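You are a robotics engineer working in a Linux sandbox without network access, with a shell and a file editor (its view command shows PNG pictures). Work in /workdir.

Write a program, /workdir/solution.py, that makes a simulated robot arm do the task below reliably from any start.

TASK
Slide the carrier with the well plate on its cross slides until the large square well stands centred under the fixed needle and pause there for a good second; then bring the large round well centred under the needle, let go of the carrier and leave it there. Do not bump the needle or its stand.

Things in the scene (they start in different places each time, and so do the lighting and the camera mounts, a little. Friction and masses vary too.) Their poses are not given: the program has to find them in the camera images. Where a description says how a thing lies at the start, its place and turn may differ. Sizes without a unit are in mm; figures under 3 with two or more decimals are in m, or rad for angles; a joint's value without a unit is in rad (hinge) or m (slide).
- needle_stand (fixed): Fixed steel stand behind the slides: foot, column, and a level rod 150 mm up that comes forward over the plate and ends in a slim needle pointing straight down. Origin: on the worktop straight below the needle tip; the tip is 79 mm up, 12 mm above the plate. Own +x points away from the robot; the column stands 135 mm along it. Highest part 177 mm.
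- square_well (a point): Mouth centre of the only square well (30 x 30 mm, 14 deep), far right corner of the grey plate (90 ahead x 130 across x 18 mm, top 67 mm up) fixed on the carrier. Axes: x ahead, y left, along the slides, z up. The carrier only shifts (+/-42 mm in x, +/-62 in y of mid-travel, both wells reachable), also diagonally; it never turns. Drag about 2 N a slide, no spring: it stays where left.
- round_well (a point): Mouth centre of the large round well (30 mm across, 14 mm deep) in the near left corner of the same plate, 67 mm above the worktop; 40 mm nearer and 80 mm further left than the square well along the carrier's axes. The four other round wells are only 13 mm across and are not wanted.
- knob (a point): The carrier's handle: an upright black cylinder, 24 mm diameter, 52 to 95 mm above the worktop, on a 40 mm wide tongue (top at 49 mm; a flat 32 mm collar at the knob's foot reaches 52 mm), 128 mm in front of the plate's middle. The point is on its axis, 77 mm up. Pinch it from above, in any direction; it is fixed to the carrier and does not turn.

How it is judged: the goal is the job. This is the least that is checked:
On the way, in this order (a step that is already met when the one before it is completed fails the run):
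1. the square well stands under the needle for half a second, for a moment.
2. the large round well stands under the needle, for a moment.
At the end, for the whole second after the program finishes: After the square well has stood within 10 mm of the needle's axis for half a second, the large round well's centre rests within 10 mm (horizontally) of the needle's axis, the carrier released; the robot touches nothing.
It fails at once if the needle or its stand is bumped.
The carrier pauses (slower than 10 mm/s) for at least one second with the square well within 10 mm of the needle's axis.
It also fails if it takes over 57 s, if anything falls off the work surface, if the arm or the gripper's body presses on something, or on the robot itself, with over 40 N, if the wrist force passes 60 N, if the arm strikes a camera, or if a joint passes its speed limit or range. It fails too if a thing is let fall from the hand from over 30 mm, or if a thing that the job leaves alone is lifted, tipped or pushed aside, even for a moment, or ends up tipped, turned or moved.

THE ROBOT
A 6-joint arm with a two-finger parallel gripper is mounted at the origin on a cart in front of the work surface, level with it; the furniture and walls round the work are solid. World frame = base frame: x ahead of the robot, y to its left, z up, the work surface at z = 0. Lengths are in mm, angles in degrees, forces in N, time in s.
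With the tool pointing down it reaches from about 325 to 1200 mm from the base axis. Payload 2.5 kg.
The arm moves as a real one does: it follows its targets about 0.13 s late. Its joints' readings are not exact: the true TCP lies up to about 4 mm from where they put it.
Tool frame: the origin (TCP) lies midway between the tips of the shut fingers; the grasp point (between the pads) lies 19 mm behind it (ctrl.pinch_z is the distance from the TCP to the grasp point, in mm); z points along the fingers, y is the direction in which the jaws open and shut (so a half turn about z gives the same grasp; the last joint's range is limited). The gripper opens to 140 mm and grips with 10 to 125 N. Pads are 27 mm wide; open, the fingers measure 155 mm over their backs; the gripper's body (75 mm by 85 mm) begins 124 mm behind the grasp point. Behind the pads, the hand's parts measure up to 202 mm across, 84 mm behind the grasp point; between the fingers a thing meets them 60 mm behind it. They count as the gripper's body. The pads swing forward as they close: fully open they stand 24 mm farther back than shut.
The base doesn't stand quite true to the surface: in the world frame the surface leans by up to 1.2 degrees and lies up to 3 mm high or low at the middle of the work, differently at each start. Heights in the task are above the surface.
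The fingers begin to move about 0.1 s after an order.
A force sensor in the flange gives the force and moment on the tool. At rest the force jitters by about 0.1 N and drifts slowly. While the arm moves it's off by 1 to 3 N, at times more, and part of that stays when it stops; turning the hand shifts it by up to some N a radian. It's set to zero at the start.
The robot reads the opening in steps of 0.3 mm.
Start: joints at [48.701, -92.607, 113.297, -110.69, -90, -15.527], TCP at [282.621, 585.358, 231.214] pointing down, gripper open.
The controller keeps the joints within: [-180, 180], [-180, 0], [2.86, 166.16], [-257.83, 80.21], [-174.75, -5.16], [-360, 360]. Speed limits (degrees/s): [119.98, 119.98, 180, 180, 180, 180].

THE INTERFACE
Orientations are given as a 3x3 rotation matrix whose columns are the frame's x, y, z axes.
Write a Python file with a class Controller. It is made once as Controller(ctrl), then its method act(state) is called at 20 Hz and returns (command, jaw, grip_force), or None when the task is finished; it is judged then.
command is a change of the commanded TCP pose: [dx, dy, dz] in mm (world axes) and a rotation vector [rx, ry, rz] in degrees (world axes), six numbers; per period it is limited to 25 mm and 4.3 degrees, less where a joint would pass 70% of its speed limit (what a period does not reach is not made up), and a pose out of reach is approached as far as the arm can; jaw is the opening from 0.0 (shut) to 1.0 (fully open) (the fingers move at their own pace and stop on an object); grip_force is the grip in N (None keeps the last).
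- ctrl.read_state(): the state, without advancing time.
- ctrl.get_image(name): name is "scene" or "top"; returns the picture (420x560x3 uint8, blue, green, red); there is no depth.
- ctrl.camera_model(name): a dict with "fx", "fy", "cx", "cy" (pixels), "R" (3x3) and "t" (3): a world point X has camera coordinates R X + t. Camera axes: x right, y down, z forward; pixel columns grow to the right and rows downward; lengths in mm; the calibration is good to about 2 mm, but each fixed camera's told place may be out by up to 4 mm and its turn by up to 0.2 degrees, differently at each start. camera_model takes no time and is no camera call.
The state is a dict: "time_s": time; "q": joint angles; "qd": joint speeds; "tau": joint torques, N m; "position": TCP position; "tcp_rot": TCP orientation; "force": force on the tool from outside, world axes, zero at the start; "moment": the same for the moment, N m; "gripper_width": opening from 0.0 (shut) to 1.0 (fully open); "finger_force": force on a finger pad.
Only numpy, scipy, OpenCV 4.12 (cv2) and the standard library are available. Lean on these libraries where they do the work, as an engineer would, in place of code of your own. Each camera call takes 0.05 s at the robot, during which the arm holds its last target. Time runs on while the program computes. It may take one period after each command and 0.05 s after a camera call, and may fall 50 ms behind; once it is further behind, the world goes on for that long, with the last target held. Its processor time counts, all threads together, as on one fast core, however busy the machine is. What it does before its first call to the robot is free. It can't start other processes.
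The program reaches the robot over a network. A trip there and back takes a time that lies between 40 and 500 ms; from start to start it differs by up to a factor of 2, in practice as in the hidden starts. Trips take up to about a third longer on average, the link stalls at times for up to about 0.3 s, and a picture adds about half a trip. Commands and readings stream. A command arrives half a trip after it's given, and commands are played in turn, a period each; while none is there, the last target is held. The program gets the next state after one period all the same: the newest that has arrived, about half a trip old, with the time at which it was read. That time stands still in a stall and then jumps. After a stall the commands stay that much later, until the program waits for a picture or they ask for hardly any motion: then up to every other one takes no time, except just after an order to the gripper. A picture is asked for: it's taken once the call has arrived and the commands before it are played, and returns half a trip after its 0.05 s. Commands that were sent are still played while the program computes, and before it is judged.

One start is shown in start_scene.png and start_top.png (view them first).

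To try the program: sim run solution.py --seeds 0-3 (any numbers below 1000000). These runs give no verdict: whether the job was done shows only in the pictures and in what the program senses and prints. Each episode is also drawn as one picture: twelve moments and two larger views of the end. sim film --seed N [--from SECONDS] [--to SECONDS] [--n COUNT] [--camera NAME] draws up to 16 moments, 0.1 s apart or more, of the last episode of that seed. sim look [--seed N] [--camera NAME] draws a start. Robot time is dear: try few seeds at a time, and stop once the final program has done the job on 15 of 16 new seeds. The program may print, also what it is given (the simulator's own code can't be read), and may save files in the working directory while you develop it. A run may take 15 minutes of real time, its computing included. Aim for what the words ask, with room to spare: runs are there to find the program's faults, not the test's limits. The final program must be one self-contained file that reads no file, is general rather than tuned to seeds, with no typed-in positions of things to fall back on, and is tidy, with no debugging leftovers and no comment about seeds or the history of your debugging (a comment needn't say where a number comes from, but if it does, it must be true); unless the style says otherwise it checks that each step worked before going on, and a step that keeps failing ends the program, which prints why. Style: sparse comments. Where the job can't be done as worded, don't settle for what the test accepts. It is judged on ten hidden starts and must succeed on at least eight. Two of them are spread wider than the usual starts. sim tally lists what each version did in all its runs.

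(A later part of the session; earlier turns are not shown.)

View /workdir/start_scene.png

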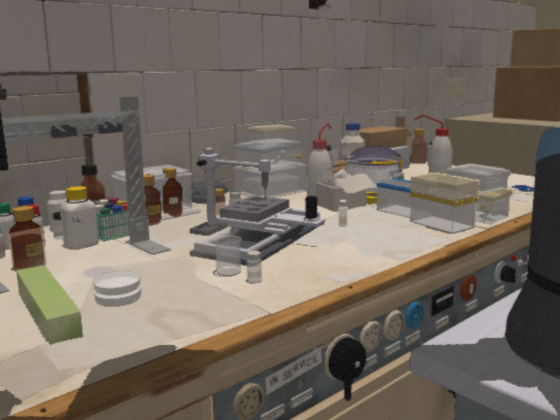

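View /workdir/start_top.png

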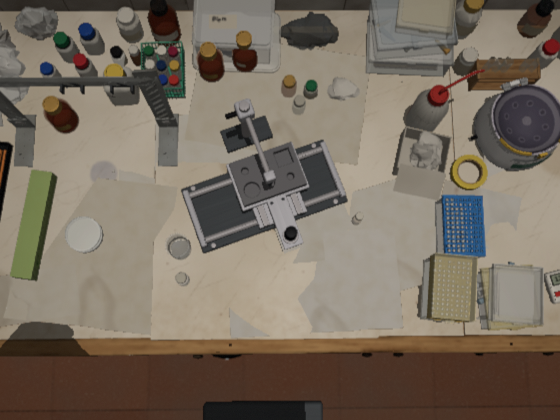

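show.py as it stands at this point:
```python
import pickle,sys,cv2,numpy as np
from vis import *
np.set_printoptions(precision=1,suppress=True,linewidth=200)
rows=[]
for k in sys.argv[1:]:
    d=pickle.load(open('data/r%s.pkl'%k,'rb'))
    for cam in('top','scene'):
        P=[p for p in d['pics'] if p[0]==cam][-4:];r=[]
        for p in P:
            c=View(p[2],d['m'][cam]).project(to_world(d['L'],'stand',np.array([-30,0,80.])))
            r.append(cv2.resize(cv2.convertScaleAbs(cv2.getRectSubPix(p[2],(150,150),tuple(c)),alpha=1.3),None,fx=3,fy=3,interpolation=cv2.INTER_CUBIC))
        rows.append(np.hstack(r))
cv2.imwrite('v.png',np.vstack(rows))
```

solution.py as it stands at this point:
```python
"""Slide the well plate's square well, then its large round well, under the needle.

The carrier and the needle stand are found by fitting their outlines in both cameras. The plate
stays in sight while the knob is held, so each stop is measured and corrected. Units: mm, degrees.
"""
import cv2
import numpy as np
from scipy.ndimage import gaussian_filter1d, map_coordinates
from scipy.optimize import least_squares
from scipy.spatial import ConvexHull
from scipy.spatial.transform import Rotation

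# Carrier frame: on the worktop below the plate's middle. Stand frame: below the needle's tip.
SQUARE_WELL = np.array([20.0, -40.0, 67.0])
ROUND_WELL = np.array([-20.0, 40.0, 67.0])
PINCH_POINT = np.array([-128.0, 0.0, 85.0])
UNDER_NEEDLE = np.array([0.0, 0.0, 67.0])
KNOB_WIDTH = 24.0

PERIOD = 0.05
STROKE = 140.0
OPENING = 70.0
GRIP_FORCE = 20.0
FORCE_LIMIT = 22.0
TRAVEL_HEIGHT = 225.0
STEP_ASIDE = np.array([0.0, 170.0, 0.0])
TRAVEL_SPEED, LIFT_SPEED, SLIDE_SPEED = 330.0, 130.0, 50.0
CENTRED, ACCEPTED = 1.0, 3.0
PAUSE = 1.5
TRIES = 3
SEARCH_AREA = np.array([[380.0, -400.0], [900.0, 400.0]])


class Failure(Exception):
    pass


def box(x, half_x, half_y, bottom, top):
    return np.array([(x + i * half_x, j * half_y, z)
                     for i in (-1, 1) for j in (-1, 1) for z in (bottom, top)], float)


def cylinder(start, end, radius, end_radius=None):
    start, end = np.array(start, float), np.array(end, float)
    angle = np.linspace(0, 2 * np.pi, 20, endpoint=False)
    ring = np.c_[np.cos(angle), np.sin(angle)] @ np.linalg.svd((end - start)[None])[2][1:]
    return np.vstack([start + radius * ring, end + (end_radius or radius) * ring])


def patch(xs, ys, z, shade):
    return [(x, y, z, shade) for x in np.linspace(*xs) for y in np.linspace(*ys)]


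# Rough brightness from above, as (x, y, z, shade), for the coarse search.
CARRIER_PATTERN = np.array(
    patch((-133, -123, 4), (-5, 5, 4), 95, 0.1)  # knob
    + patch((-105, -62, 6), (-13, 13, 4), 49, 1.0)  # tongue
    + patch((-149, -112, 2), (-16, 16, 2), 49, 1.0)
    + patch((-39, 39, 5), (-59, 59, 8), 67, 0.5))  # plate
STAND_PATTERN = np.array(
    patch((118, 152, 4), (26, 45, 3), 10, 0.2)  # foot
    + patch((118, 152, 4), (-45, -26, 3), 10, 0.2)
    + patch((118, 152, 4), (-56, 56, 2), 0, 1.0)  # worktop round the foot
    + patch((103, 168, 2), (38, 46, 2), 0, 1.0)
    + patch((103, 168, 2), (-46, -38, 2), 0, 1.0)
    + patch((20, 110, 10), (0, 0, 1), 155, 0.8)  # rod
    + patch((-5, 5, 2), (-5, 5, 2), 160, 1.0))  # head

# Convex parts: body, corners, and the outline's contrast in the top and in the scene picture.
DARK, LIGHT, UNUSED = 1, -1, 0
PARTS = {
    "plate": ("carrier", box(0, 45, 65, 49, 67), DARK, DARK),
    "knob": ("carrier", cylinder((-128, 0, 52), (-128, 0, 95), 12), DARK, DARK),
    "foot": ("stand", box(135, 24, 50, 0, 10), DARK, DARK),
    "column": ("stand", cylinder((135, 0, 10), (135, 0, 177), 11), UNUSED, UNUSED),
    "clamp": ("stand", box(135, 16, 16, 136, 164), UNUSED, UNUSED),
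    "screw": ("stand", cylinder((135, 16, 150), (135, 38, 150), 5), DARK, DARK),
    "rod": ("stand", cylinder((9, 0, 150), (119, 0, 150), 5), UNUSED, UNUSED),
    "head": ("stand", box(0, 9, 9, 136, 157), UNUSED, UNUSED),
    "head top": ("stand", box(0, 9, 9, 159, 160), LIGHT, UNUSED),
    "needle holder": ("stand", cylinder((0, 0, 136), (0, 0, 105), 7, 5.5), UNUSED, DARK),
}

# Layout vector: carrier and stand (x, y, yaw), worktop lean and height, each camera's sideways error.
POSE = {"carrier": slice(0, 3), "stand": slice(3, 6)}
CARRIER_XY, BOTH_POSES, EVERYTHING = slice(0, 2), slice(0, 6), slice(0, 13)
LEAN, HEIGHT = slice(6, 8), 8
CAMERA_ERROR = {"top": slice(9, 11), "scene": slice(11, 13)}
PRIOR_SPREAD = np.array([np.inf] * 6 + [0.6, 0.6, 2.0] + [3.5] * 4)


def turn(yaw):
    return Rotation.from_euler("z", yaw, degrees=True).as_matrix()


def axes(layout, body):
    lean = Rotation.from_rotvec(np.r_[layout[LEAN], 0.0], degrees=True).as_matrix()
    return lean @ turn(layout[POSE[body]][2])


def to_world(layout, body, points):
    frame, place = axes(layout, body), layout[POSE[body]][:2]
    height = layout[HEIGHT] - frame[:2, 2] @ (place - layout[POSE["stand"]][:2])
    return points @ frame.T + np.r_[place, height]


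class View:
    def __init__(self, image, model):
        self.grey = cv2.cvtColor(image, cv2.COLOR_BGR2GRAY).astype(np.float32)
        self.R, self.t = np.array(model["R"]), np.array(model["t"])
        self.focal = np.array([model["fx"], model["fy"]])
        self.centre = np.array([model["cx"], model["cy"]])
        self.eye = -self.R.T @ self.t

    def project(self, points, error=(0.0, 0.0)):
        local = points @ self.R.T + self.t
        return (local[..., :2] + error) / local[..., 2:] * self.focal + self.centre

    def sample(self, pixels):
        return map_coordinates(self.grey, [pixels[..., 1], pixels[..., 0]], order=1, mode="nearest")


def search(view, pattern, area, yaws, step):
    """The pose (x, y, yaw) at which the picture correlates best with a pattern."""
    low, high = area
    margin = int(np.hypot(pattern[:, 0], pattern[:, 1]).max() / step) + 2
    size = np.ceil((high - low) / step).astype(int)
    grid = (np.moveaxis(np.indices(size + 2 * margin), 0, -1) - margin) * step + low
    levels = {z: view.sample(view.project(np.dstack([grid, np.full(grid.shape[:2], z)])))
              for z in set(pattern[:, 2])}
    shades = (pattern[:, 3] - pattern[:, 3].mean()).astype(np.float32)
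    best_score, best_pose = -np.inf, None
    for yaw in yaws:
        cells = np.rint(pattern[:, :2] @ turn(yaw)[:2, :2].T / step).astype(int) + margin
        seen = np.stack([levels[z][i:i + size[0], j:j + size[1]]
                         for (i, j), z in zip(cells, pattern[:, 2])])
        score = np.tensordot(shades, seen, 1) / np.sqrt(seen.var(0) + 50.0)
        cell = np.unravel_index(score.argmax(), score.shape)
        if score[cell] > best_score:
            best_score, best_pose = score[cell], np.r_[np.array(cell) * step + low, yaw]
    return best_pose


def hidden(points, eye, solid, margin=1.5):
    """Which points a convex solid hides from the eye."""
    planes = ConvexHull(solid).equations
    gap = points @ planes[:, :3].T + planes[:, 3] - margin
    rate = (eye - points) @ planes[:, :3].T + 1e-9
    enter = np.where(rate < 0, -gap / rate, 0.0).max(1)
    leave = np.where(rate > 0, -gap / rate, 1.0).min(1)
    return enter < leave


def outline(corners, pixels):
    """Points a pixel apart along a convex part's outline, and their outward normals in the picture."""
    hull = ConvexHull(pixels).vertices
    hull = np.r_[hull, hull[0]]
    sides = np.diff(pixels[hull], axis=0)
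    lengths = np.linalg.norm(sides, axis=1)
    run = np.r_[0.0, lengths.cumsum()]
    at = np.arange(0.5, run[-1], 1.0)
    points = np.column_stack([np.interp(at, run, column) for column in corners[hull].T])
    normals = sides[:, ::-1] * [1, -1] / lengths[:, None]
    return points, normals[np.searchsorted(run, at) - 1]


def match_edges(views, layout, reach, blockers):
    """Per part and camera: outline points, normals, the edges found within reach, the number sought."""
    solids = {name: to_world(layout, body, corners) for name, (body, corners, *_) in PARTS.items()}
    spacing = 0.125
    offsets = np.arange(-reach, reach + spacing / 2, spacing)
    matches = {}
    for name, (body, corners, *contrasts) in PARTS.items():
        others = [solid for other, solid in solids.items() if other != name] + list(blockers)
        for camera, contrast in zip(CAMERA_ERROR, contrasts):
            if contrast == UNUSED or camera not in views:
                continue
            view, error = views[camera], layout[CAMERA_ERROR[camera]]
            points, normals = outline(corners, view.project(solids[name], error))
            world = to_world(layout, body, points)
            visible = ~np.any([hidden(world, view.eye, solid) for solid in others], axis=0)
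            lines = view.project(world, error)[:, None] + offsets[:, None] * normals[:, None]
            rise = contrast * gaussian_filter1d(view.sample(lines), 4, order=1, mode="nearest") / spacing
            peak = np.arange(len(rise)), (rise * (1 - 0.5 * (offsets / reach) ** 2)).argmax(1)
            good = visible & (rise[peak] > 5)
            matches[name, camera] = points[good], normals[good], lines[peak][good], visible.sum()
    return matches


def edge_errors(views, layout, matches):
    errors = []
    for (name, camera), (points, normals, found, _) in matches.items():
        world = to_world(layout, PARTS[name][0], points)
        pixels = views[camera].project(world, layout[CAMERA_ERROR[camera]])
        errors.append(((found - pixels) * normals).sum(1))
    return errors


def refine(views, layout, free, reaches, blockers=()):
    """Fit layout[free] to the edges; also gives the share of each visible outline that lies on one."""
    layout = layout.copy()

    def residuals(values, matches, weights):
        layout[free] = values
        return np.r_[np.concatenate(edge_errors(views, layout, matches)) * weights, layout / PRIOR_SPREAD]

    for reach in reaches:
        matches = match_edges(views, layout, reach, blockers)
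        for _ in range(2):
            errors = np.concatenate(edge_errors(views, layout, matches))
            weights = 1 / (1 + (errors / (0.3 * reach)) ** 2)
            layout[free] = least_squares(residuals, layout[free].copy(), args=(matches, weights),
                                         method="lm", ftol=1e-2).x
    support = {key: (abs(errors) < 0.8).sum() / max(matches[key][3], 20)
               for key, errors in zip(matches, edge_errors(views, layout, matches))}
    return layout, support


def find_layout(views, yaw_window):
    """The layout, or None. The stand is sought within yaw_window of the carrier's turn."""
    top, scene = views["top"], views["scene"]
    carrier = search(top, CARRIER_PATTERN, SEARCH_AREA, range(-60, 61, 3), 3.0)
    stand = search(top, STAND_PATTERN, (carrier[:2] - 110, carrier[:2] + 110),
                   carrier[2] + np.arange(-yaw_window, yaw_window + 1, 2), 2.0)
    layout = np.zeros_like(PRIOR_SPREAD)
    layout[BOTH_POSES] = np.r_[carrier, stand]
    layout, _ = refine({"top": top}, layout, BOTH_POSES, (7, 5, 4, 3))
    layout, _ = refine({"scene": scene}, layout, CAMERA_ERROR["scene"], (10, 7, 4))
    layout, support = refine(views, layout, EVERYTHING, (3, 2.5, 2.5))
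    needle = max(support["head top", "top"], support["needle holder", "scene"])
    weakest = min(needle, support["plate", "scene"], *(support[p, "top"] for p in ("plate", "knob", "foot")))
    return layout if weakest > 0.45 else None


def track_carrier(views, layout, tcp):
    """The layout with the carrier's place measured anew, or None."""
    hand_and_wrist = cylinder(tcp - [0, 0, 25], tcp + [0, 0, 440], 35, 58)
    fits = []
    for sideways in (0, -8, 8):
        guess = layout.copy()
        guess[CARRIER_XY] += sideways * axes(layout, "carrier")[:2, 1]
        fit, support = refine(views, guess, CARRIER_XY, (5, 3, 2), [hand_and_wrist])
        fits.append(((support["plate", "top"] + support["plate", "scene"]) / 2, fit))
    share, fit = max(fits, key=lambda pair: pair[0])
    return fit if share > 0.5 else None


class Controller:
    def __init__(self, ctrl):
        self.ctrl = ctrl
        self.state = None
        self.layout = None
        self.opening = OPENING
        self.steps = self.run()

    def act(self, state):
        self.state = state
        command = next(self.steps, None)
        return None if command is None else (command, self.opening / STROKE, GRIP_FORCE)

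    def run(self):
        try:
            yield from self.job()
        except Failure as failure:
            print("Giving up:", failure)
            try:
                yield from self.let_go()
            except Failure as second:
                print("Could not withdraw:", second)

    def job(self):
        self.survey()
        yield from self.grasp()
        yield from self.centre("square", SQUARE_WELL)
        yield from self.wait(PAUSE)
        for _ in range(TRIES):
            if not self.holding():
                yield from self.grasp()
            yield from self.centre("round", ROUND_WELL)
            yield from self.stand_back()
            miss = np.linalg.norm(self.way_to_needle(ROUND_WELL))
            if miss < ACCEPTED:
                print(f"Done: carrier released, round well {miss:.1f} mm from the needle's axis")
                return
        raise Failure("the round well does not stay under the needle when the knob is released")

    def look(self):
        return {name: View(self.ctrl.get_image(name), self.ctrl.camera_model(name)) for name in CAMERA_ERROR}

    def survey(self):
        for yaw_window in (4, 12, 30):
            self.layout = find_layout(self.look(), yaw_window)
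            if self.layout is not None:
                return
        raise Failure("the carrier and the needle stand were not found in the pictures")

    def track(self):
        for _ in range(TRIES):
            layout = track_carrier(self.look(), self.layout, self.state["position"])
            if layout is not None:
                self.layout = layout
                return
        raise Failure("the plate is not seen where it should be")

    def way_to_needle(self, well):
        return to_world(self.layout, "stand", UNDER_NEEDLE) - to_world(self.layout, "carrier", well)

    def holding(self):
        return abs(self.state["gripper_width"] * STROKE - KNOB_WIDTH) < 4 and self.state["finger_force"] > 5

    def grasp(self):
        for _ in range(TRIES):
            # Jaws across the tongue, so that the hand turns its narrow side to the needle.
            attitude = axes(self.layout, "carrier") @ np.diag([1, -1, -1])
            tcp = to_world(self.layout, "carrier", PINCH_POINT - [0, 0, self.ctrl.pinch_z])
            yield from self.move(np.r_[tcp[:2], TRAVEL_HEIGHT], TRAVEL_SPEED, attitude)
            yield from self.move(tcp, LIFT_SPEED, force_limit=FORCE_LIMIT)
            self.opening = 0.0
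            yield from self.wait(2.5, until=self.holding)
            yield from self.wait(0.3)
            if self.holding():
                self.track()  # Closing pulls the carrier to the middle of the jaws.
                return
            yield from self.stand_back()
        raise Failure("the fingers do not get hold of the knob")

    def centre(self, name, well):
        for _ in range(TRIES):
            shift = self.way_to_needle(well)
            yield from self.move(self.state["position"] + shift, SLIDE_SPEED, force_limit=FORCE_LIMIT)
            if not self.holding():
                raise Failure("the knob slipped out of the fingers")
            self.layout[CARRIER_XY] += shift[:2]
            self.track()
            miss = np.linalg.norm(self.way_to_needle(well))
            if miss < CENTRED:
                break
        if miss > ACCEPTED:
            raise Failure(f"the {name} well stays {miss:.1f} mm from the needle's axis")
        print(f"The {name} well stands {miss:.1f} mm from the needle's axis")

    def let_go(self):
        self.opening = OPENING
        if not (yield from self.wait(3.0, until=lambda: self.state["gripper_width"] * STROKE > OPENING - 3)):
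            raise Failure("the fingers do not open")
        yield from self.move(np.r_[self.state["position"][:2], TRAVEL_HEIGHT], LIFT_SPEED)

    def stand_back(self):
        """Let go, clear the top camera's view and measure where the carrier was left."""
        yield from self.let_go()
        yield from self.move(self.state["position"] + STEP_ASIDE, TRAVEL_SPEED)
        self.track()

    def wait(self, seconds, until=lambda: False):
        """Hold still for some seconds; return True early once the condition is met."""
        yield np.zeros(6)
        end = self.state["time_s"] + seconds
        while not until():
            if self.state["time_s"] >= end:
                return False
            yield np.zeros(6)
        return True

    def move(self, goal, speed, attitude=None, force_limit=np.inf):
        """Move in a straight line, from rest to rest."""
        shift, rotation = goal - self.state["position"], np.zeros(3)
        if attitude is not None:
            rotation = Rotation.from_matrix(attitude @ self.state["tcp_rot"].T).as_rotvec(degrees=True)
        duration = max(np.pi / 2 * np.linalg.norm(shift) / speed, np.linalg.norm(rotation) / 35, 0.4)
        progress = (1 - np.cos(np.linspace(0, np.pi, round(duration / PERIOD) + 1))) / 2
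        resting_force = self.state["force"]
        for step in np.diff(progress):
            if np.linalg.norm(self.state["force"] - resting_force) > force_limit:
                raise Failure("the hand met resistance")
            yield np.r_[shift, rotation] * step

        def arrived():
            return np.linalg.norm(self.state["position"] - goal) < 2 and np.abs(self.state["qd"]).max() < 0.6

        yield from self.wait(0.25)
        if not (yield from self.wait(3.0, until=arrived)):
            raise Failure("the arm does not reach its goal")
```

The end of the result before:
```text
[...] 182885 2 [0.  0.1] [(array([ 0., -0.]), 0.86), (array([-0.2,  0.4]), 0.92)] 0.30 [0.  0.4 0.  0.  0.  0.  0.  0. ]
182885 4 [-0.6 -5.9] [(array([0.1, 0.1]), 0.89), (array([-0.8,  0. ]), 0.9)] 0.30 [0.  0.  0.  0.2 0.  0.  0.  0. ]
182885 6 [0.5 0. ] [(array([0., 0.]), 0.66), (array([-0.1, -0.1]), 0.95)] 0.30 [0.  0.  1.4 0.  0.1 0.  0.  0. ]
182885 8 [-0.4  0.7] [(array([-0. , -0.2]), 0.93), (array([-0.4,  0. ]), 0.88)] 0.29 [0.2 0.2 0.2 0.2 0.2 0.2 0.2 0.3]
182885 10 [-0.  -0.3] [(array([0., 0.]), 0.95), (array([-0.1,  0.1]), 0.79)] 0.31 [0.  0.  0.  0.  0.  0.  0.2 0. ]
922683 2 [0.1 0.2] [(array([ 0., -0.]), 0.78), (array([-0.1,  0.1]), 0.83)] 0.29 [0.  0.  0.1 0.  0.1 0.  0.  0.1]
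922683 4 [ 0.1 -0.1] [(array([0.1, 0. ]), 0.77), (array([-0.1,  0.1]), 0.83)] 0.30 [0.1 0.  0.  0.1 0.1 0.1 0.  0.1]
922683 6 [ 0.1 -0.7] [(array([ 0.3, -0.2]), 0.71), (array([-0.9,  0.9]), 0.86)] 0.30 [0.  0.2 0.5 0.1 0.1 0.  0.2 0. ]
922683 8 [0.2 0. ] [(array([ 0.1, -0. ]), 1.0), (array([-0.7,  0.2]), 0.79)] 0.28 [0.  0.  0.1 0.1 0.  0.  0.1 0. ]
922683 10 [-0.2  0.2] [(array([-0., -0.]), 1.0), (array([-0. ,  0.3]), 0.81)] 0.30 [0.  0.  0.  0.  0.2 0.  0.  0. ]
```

```bash
cd /workdir; cat solution.py wrap.py > dev.py; sim run dev.py --seeds 3-5 | tee out.txt; python3 show.py $(grep -o 'log [0-9]*' out.txt | cut -c5- | sed -n '1p;3p')
```

View /workdir/v.png

```text
seed 3: ran (22.92 s, 1.68 s of it while the program computed)
  peaks (forces smoothed over 0.04 s; joint_speed as a share of its limit): {'wrist_N': 5.54, 'joint_speed': 0.37}
  printed:
    The square well stands 0.1 mm from the needle's axis
    The round well stands 0.1 mm from the needle's axis
    Done: carrier released, round well 0.4 mm from the needle's axis
    log 357106
seed 4: ran (22.46 s, 1.73 s of it while the program computed)
  peaks (forces smoothed over 0.04 s; joint_speed as a share of its limit): {'wrist_N': 8.3, 'joint_speed': 0.38}
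  printed:
    The square well stands 0.4 mm from the needle's axis
    The round well stands 0.4 mm from the needle's axis
    Done: carrier released, round well 0.7 mm from the needle's axis
    log 467564
seed 5: ran (27.14 s, 2.31 s of it while the program computed)
  peaks (forces smoothed over 0.04 s; joint_speed as a share of its limit): {'wrist_N': 5.28, 'joint_speed': 0.35}
  printed:
    The square well stands 0.1 mm from the needle's axis
    The round well stands 0.3 mm from the needle's axis
    Done: carrier released, round well 0.0 mm from the needle's axis
    log 483377
seed 3 drawn, picture: /workdir/pics/film_13_3.png
seed 4 drawn, picture: /workdir/pics/film_13_4.png
seed 5 drawn, picture: /workdir/pics/film_13_5.png
3 run
```

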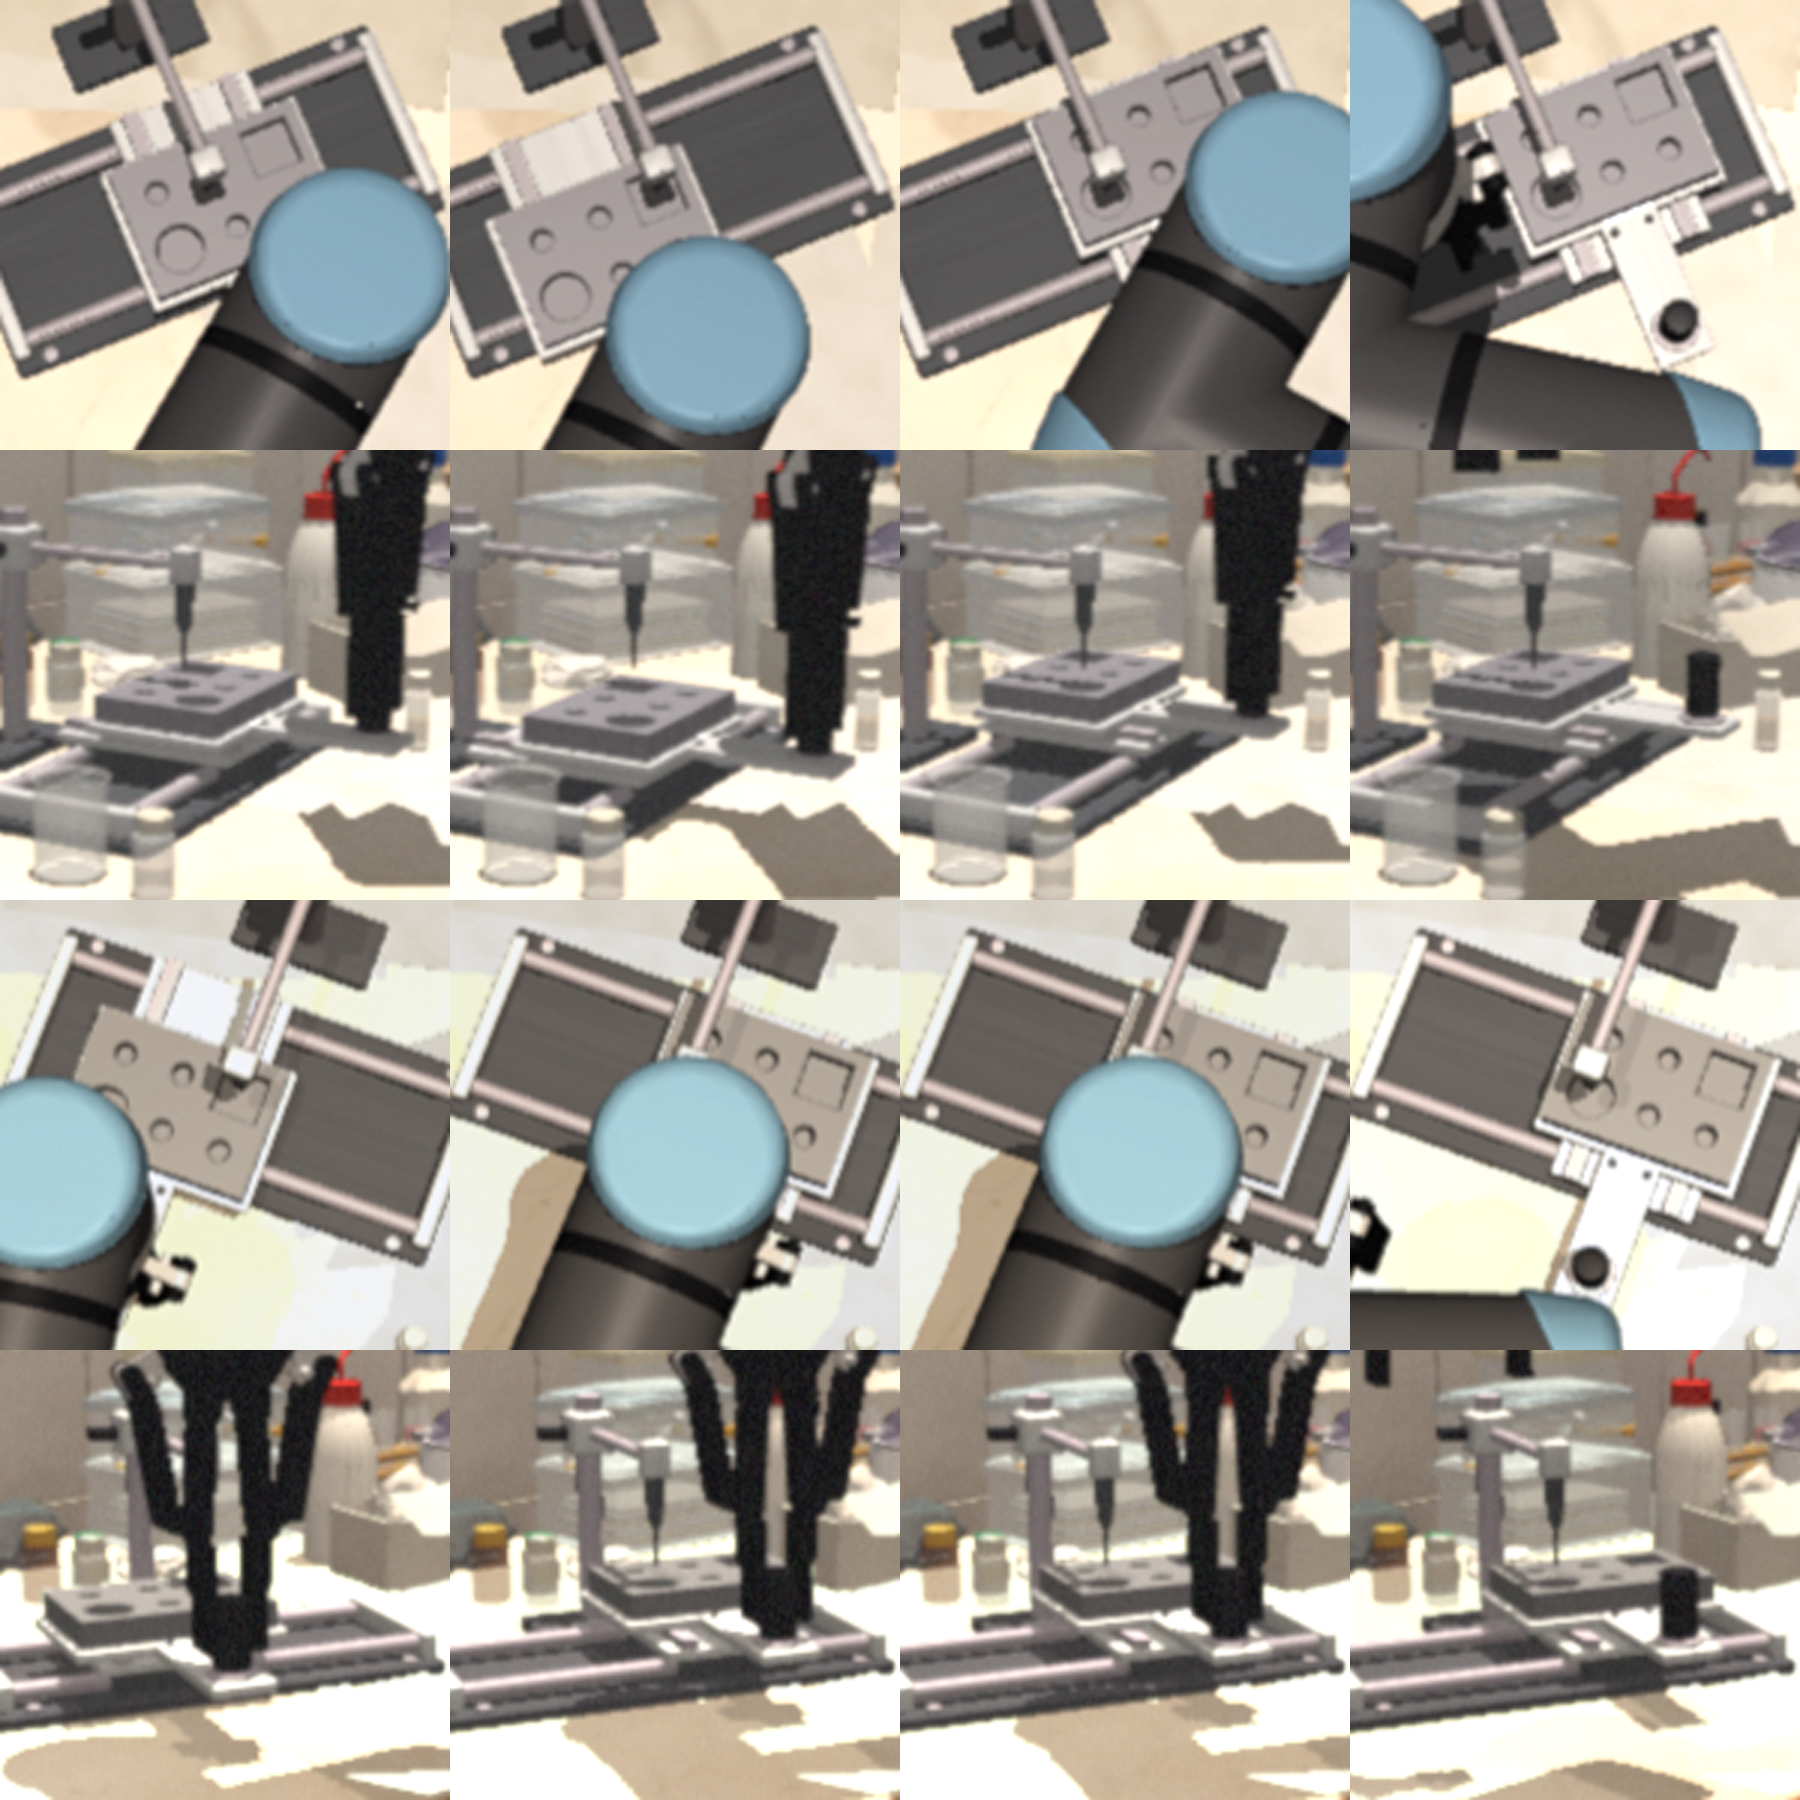

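```bash
cd /workdir; python3 - <<'E'
s=open('solution.py').read()
def rep(a,b):
    global s
    assert s.count(a)==1,a
    s=s.replace(a,b)
rep('[0.0, 170.0, 0.0]','[0.0, 240.0, 0.0]')
rep('''"""Fit layout[free] to the edges; also gives the share of each visible outline that lies on one."""''',
    '''"""Fit layout[free] to the edges; also gives each outline's counts of (confirmed, visible) points."""''')
rep('''(abs(errors) < 0.8).sum() / max(matches[key][3], 20)
''','''((abs(errors) < 0.8).sum(), matches[key][3])
''')
rep('''def find_layout(''','''def confirmed_share(support, part, cameras=tuple(CAMERA_ERROR)):
    confirmed, visible = np.sum([support.get((part, camera), (0, 0)) for camera in cameras], axis=0)
    return confirmed / max(visible, 20)


def find_layout(''')
rep('''    needle = max(support["head top", "top"], support["needle holder", "scene"])
    weakest = min(needle, support["plate", "scene"], *(support[p, "top"] for p in ("plate", "knob", "foot")))
    return layout if weakest > 0.45 else None
''','''    shares = (confirmed_share(support, "plate"),
              confirmed_share(support, "knob"),
              confirmed_share(support, "foot", ["top"]),
              max(confirmed_share(support, "head top"), confirmed_share(support, "needle holder")))
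    return layout if min(shares) > 0.5 else None
''')
rep('''fits.append(((support["plate", "top"] + support["plate", "scene"]) / 2, fit))''','''fits.append((confirmed_share(support, "plate"), fit))''')
open('solution.py','w').write(s)
E
cat > t5.py <<'E'
from solution import *
import pickle,sys
np.set_printoptions(precision=1,suppress=True,linewidth=200)
rows=[]
for k in sys.argv[1:]:
    d=pickle.load(open('data/r%s.pkl'%k,'rb'));P=d['pics'];tiles={}
    print(k,find_layout({p[0]:View(p[2],d['m'][p[0]]) for p in P[:2]},4))
    for i in range(2,len(P),2):
        V={p[0]:View(p[2],d['m'][p[0]]) for p in P[i:i+2]};tcp=P[i][3]['position'];L=P[i][4]
        N=track_carrier(V,L,tcp);_,S=refine(V,N,CARRIER_XY,(2,),[cylinder(tcp - [0, 0, 25], tcp + [0, 0, 440], 35, 58)])
        print('  t %.1f'%P[i][1],N[:2]-L[:2],np.array([S['plate',c] for c in V]).ravel(),'%.2f'%confirmed_share(S,'plate'))
        for nm,W in(('s',SQUARE_WELL),('r',ROUND_WELL)):
            u=to_world(N,'stand',UNDER_NEEDLE)
            if np.linalg.norm(u-to_world(N,'carrier',W))<3:
                for p in P[i:i+2]:
                    pr=lambda X:V[p[0]].project(X,N[CAMERA_ERROR[p[0]]]);c=pr(u)
                    r=cv2.resize(cv2.convertScaleAbs(cv2.getRectSubPix(p[2],(41,41),tuple(c)),alpha=1.3),None,fx=10,fy=10,interpolation=cv2.INTER_CUBIC)
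                    a=np.linspace(0,6.283,33);ring=np.c_[np.cos(a),np.sin(a),0*a]
                    if nm=='s': ring/=abs(ring).max(1)[:,None]
                    for q in pr(np.vstack([u+15*ring@axes(N,'carrier').T,u,u+[0,0,12]])): cv2.circle(r,tuple(((q-c)*10+205).astype(int).tolist()),2,(0,0,255),-1)
                    tiles[nm+p[0]]=r
    rows.append(np.hstack([tiles[x] for x in('stop','sscene','rtop','rscene')]))
    T=np.array([s['time_s'] for s,_ in d['log']]);X=np.array([s['position'] for s,_ in d['log']]);H=np.array([s['finger_force']>5 for s,_ in d['log']])
    T,j=np.unique(T,return_index=True);v=np.linalg.norm(np.gradient(X[j],T,axis=0),axis=1);e=np.flatnonzero(np.diff(((v<3)&H[j]).astype(int)))
    print('  still while holding',T[e].reshape(-1,2).tolist())
cv2.imwrite('v.png',np.vstack(rows))
E
OMP_NUM_THREADS=1 python3 t5.py 357106 467564 483377
```

View /workdir/v.png

```text
357106 [624.8 -45.6  21.7 629.8 -38.4  21.3   0.4  -1.1  -2.1  -1.    4.6  -1.4  -2.1]
  t 7.9 [ 2.6 -5.4] [105 130 139 159] 0.84
  t 10.6 [ 0.1 -0.1] [103 117 151 167] 0.89
  t 16.1 [-0.1 -0. ] [113 120 130 154] 0.89
  t 20.8 [-0.1  0.3] [185 219 131 154] 0.85
  still while holding [[7.4917, 8.825], [10.525, 13.2083], [16.0583, 17.0083]]
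467564 [573.4 -34.7  -5.1 568.3 -37.8  -5.5   0.1   0.7  -0.2  -1.3   4.4  -1.6  -3.5]
  t 7.6 [ 0.4 -2.1] [109 127 122 137] 0.88
  t 10.2 [-0.2 -0.4] [120 140 134 142] 0.90
  t 15.6 [-0.1  0.4] [130 130 112 134] 0.92
  t 20.3 [-0.1  0.2] [224 224 128 164] 0.91
  still while holding [[7.175, 8.6083], [10.0583, 12.75], [15.4417, 16.6583]]
483377 [633.  -67.7 -21.3 604.7  -9.3 -21.6   1.2   0.1  -2.2  -0.4   5.   -2.1  -1.6]
  t 7.8 [-0.2 -0.6] [85 94 76 91] 0.87
  t 12.3 [ 0.  -1.1] [114 147  60  91] 0.73
  t 13.7 [ 0.  -0.1] [117 149  60  90] 0.74
  t 19.1 [-0.1  1.5] [107 121  80  94] 0.87
  t 20.5 [0.  0.3] [103 121  82  94] 0.86
  t 25.1 [-0.  -0.2] [173 218 119 153] 0.79
  still while holding [[7.3917, 8.7667], [12.0333, 13.2417], [13.3833, 15.2333], [15.2583, 16.2417], [18.925, 20.0833], [20.2833, 21.4]]
```

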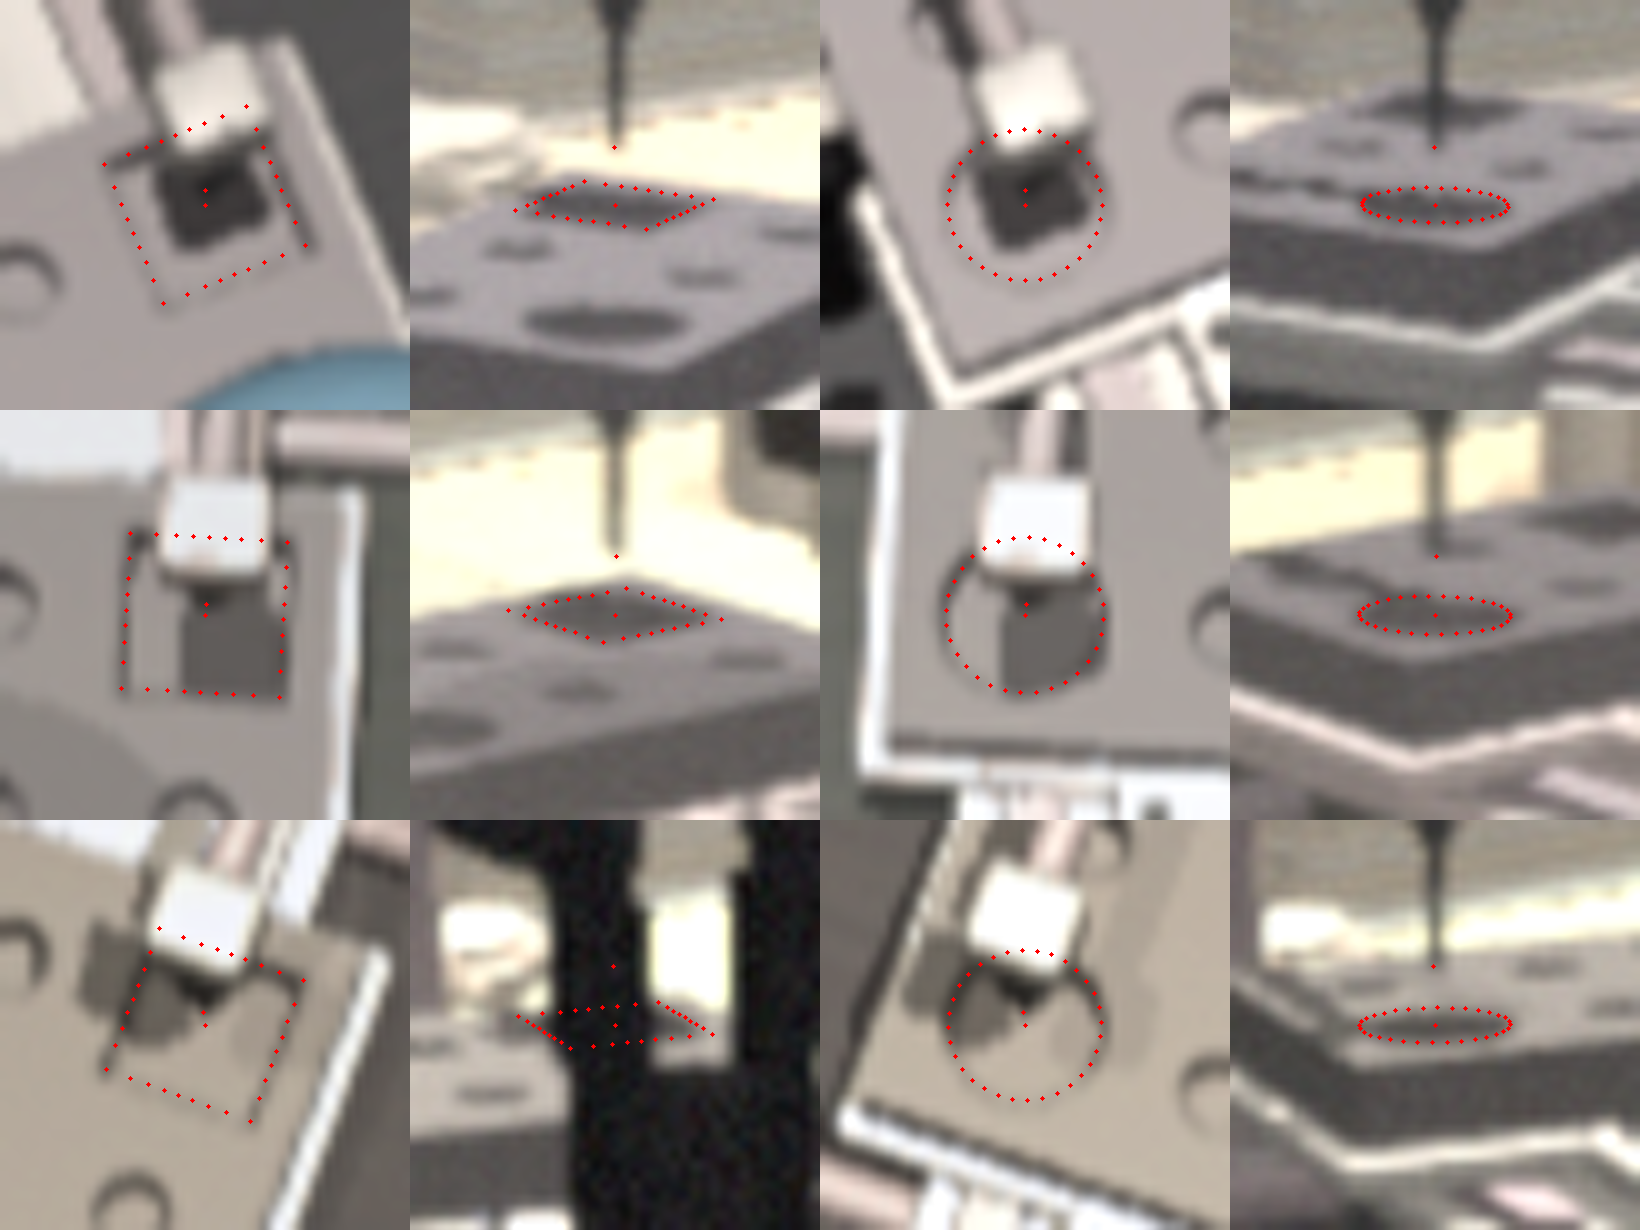

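```bash
cd /workdir; sim run solution.py --seeds 100-103
```

```text
seed 100: ran (22.46 s, 1.62 s of it while the program computed)
  peaks (forces smoothed over 0.04 s; joint_speed as a share of its limit): {'wrist_N': 6.7, 'joint_speed': 0.33}
  printed:
    The square well stands 0.1 mm from the needle's axis
    The round well stands 0.3 mm from the needle's axis
    Done: carrier released, round well 0.2 mm from the needle's axis
seed 101: ran (22.98 s, 1.77 s of it while the program computed)
  peaks (forces smoothed over 0.04 s; joint_speed as a share of its limit): {'wrist_N': 8.07, 'joint_speed': 0.37}
  printed:
    The square well stands 0.3 mm from the needle's axis
    The round well stands 0.6 mm from the needle's axis
    Done: carrier released, round well 0.2 mm from the needle's axis
seed 102: ran (22.72 s, 1.74 s of it while the program computed)
  peaks (forces smoothed over 0.04 s; joint_speed as a share of its limit): {'wrist_N': 5.71, 'joint_speed': 0.37}
  printed:
    The square well stands 0.5 mm from the needle's axis
    The round well stands 0.3 mm from the needle's axis
    Done: carrier released, round well 0.4 mm from the needle's axis
seed 103: ran (23.58 s, 1.73 s of it while the program computed)
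  peaks (forces smoothed over 0.04 s; joint_speed as a share of its limit): {'wrist_N': 6.91, 'joint_speed': 0.39}
  printed:
    The square well stands 0.4 mm from the needle's axis
    The round well stands 0.2 mm from the needle's axis
    Done: carrier released, round well 0.4 mm from the needle's axis
seed 100 drawn, picture: /workdir/pics/film_17_100.png
seed 101 drawn, picture: /workdir/pics/film_17_101.png
seed 102 drawn, picture: /workdir/pics/film_17_102.png
seed 103 drawn, picture: /workdir/pics/film_17_103.png
4 run
```

View /workdir/pics/film_17_101.png

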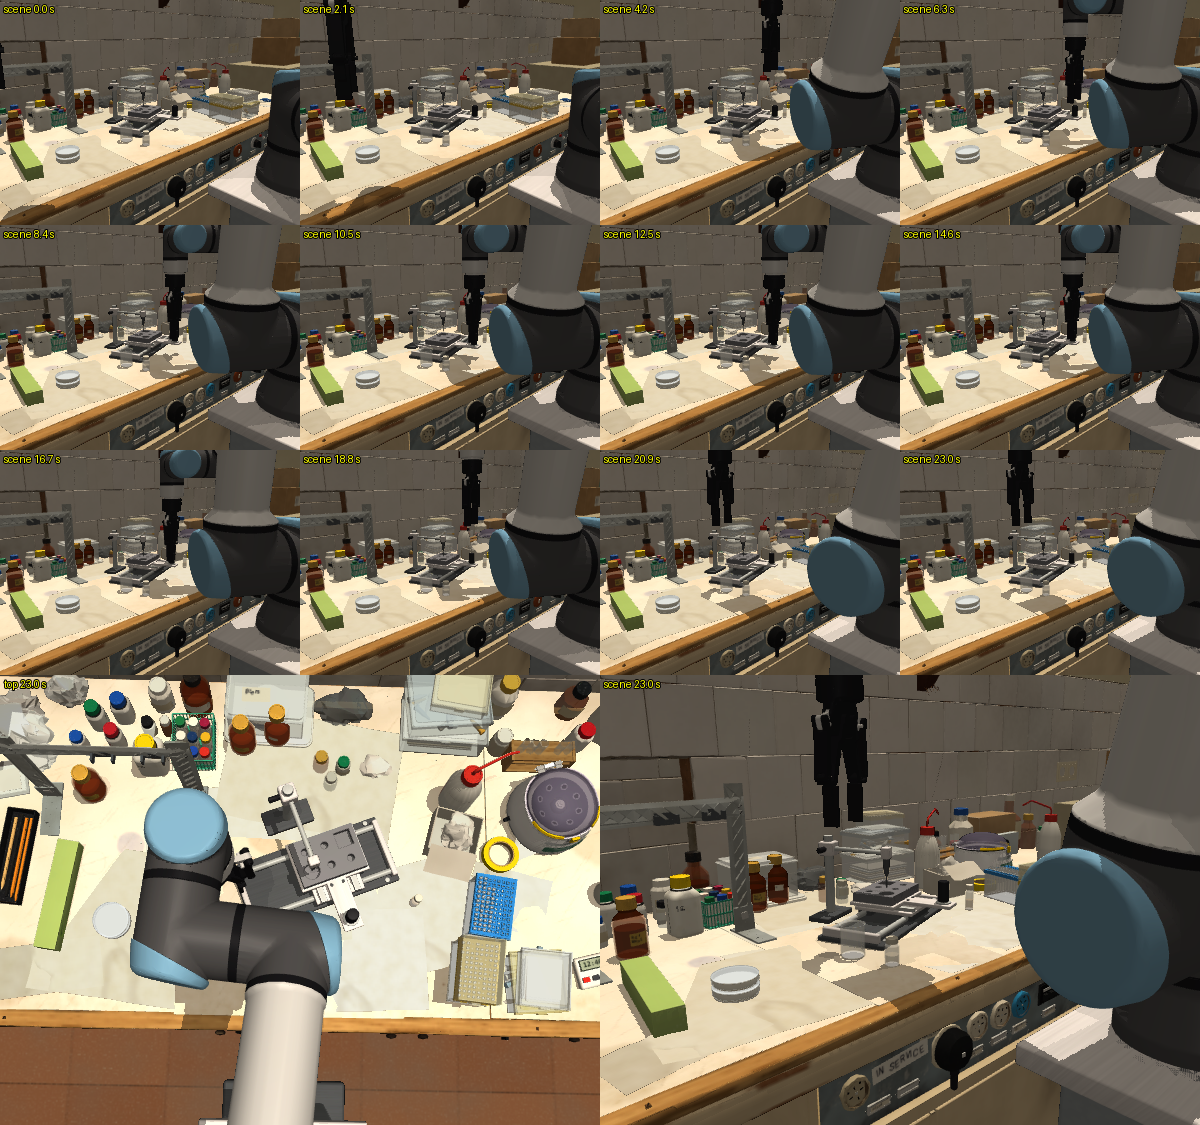

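```bash
cd /workdir; cat > t6.py <<'E'
from solution import *
import pickle
for k in (357106,467564,483377):
    d=pickle.load(open('data/r%s.pkl'%k,'rb'));P=d['pics']
    for i in (2,4,6):
        tcp=P[i][3]['position'];L=P[i][4];o=[]
        for cut in (200,20,0,-20):
            V={p[0]:View(p[2],d['m'][p[0]]) for p in P[i:i+2]}
            u=int(V['scene'].project(to_world(L,'carrier',np.array([0,0,60.])))[0]);V['scene'].grey[:,u+cut:]=70
            N=track_carrier(V,L,tcp)
            if cut==200: R=N
            else: o.append(None if N is None else round(float(np.linalg.norm(N-R)),1))
        print(k,i,o)
E
OMP_NUM_THREADS=1 python3 t6.py; sim run solution.py --seeds 104-107 | grep -v drawn
```

```text
357106 2 [0.5, 0.1, None]
357106 4 [0.1, 0.2, 0.3]
357106 6 [0.1, 0.1, 0.1]
467564 2 [0.0, 0.0, 0.1]
467564 4 [0.0, 0.2, 0.5]
467564 6 [0.0, 0.0, 0.1]
483377 2 [0.0, 0.0, 0.0]
483377 4 [0.0, 0.0, 0.0]
483377 6 [0.0, 0.0, 0.0]
seed 104: ran (23.91 s, 1.72 s of it while the program computed)
  peaks (forces smoothed over 0.04 s; joint_speed as a share of its limit): {'wrist_N': 8.19, 'joint_speed': 0.36}
  printed:
    The square well stands 0.4 mm from the needle's axis
    The round well stands 0.4 mm from the needle's axis
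    Done: carrier released, round well 0.7 mm from the needle's axis
seed 105: ran (23.51 s, 1.83 s of it while the program computed)
  peaks (forces smoothed over 0.04 s; joint_speed as a share of its limit): {'wrist_N': 8.27, 'joint_speed': 0.35}
  printed:
    The square well stands 0.5 mm from the needle's axis
    The round well stands 0.6 mm from the needle's axis
    Done: carrier released, round well 0.8 mm from the needle's axis
seed 106: ran (27.14 s, 2.34 s of it while the program computed)
  peaks (forces smoothed over 0.04 s; joint_speed as a share of its limit): {'wrist_N': 6.77, 'joint_speed': 0.39}
  printed:
    The square well stands 0.4 mm from the needle's axis
    The round well stands 0.4 mm from the needle's axis
    Done: carrier released, round well 0.3 mm from the needle's axis
seed 107: ran (25.25 s, 1.77 s of it while the program computed)
  peaks (forces smoothed over 0.04 s; joint_speed as a share of its limit): {'wrist_N': 7.32, 'joint_speed': 0.41}
  printed:
    The square well stands 0.7 mm from the needle's axis
    The round well stands 0.8 mm from the needle's axis
    Done: carrier released, round well 1.0 mm from the needle's axis
4 run
```

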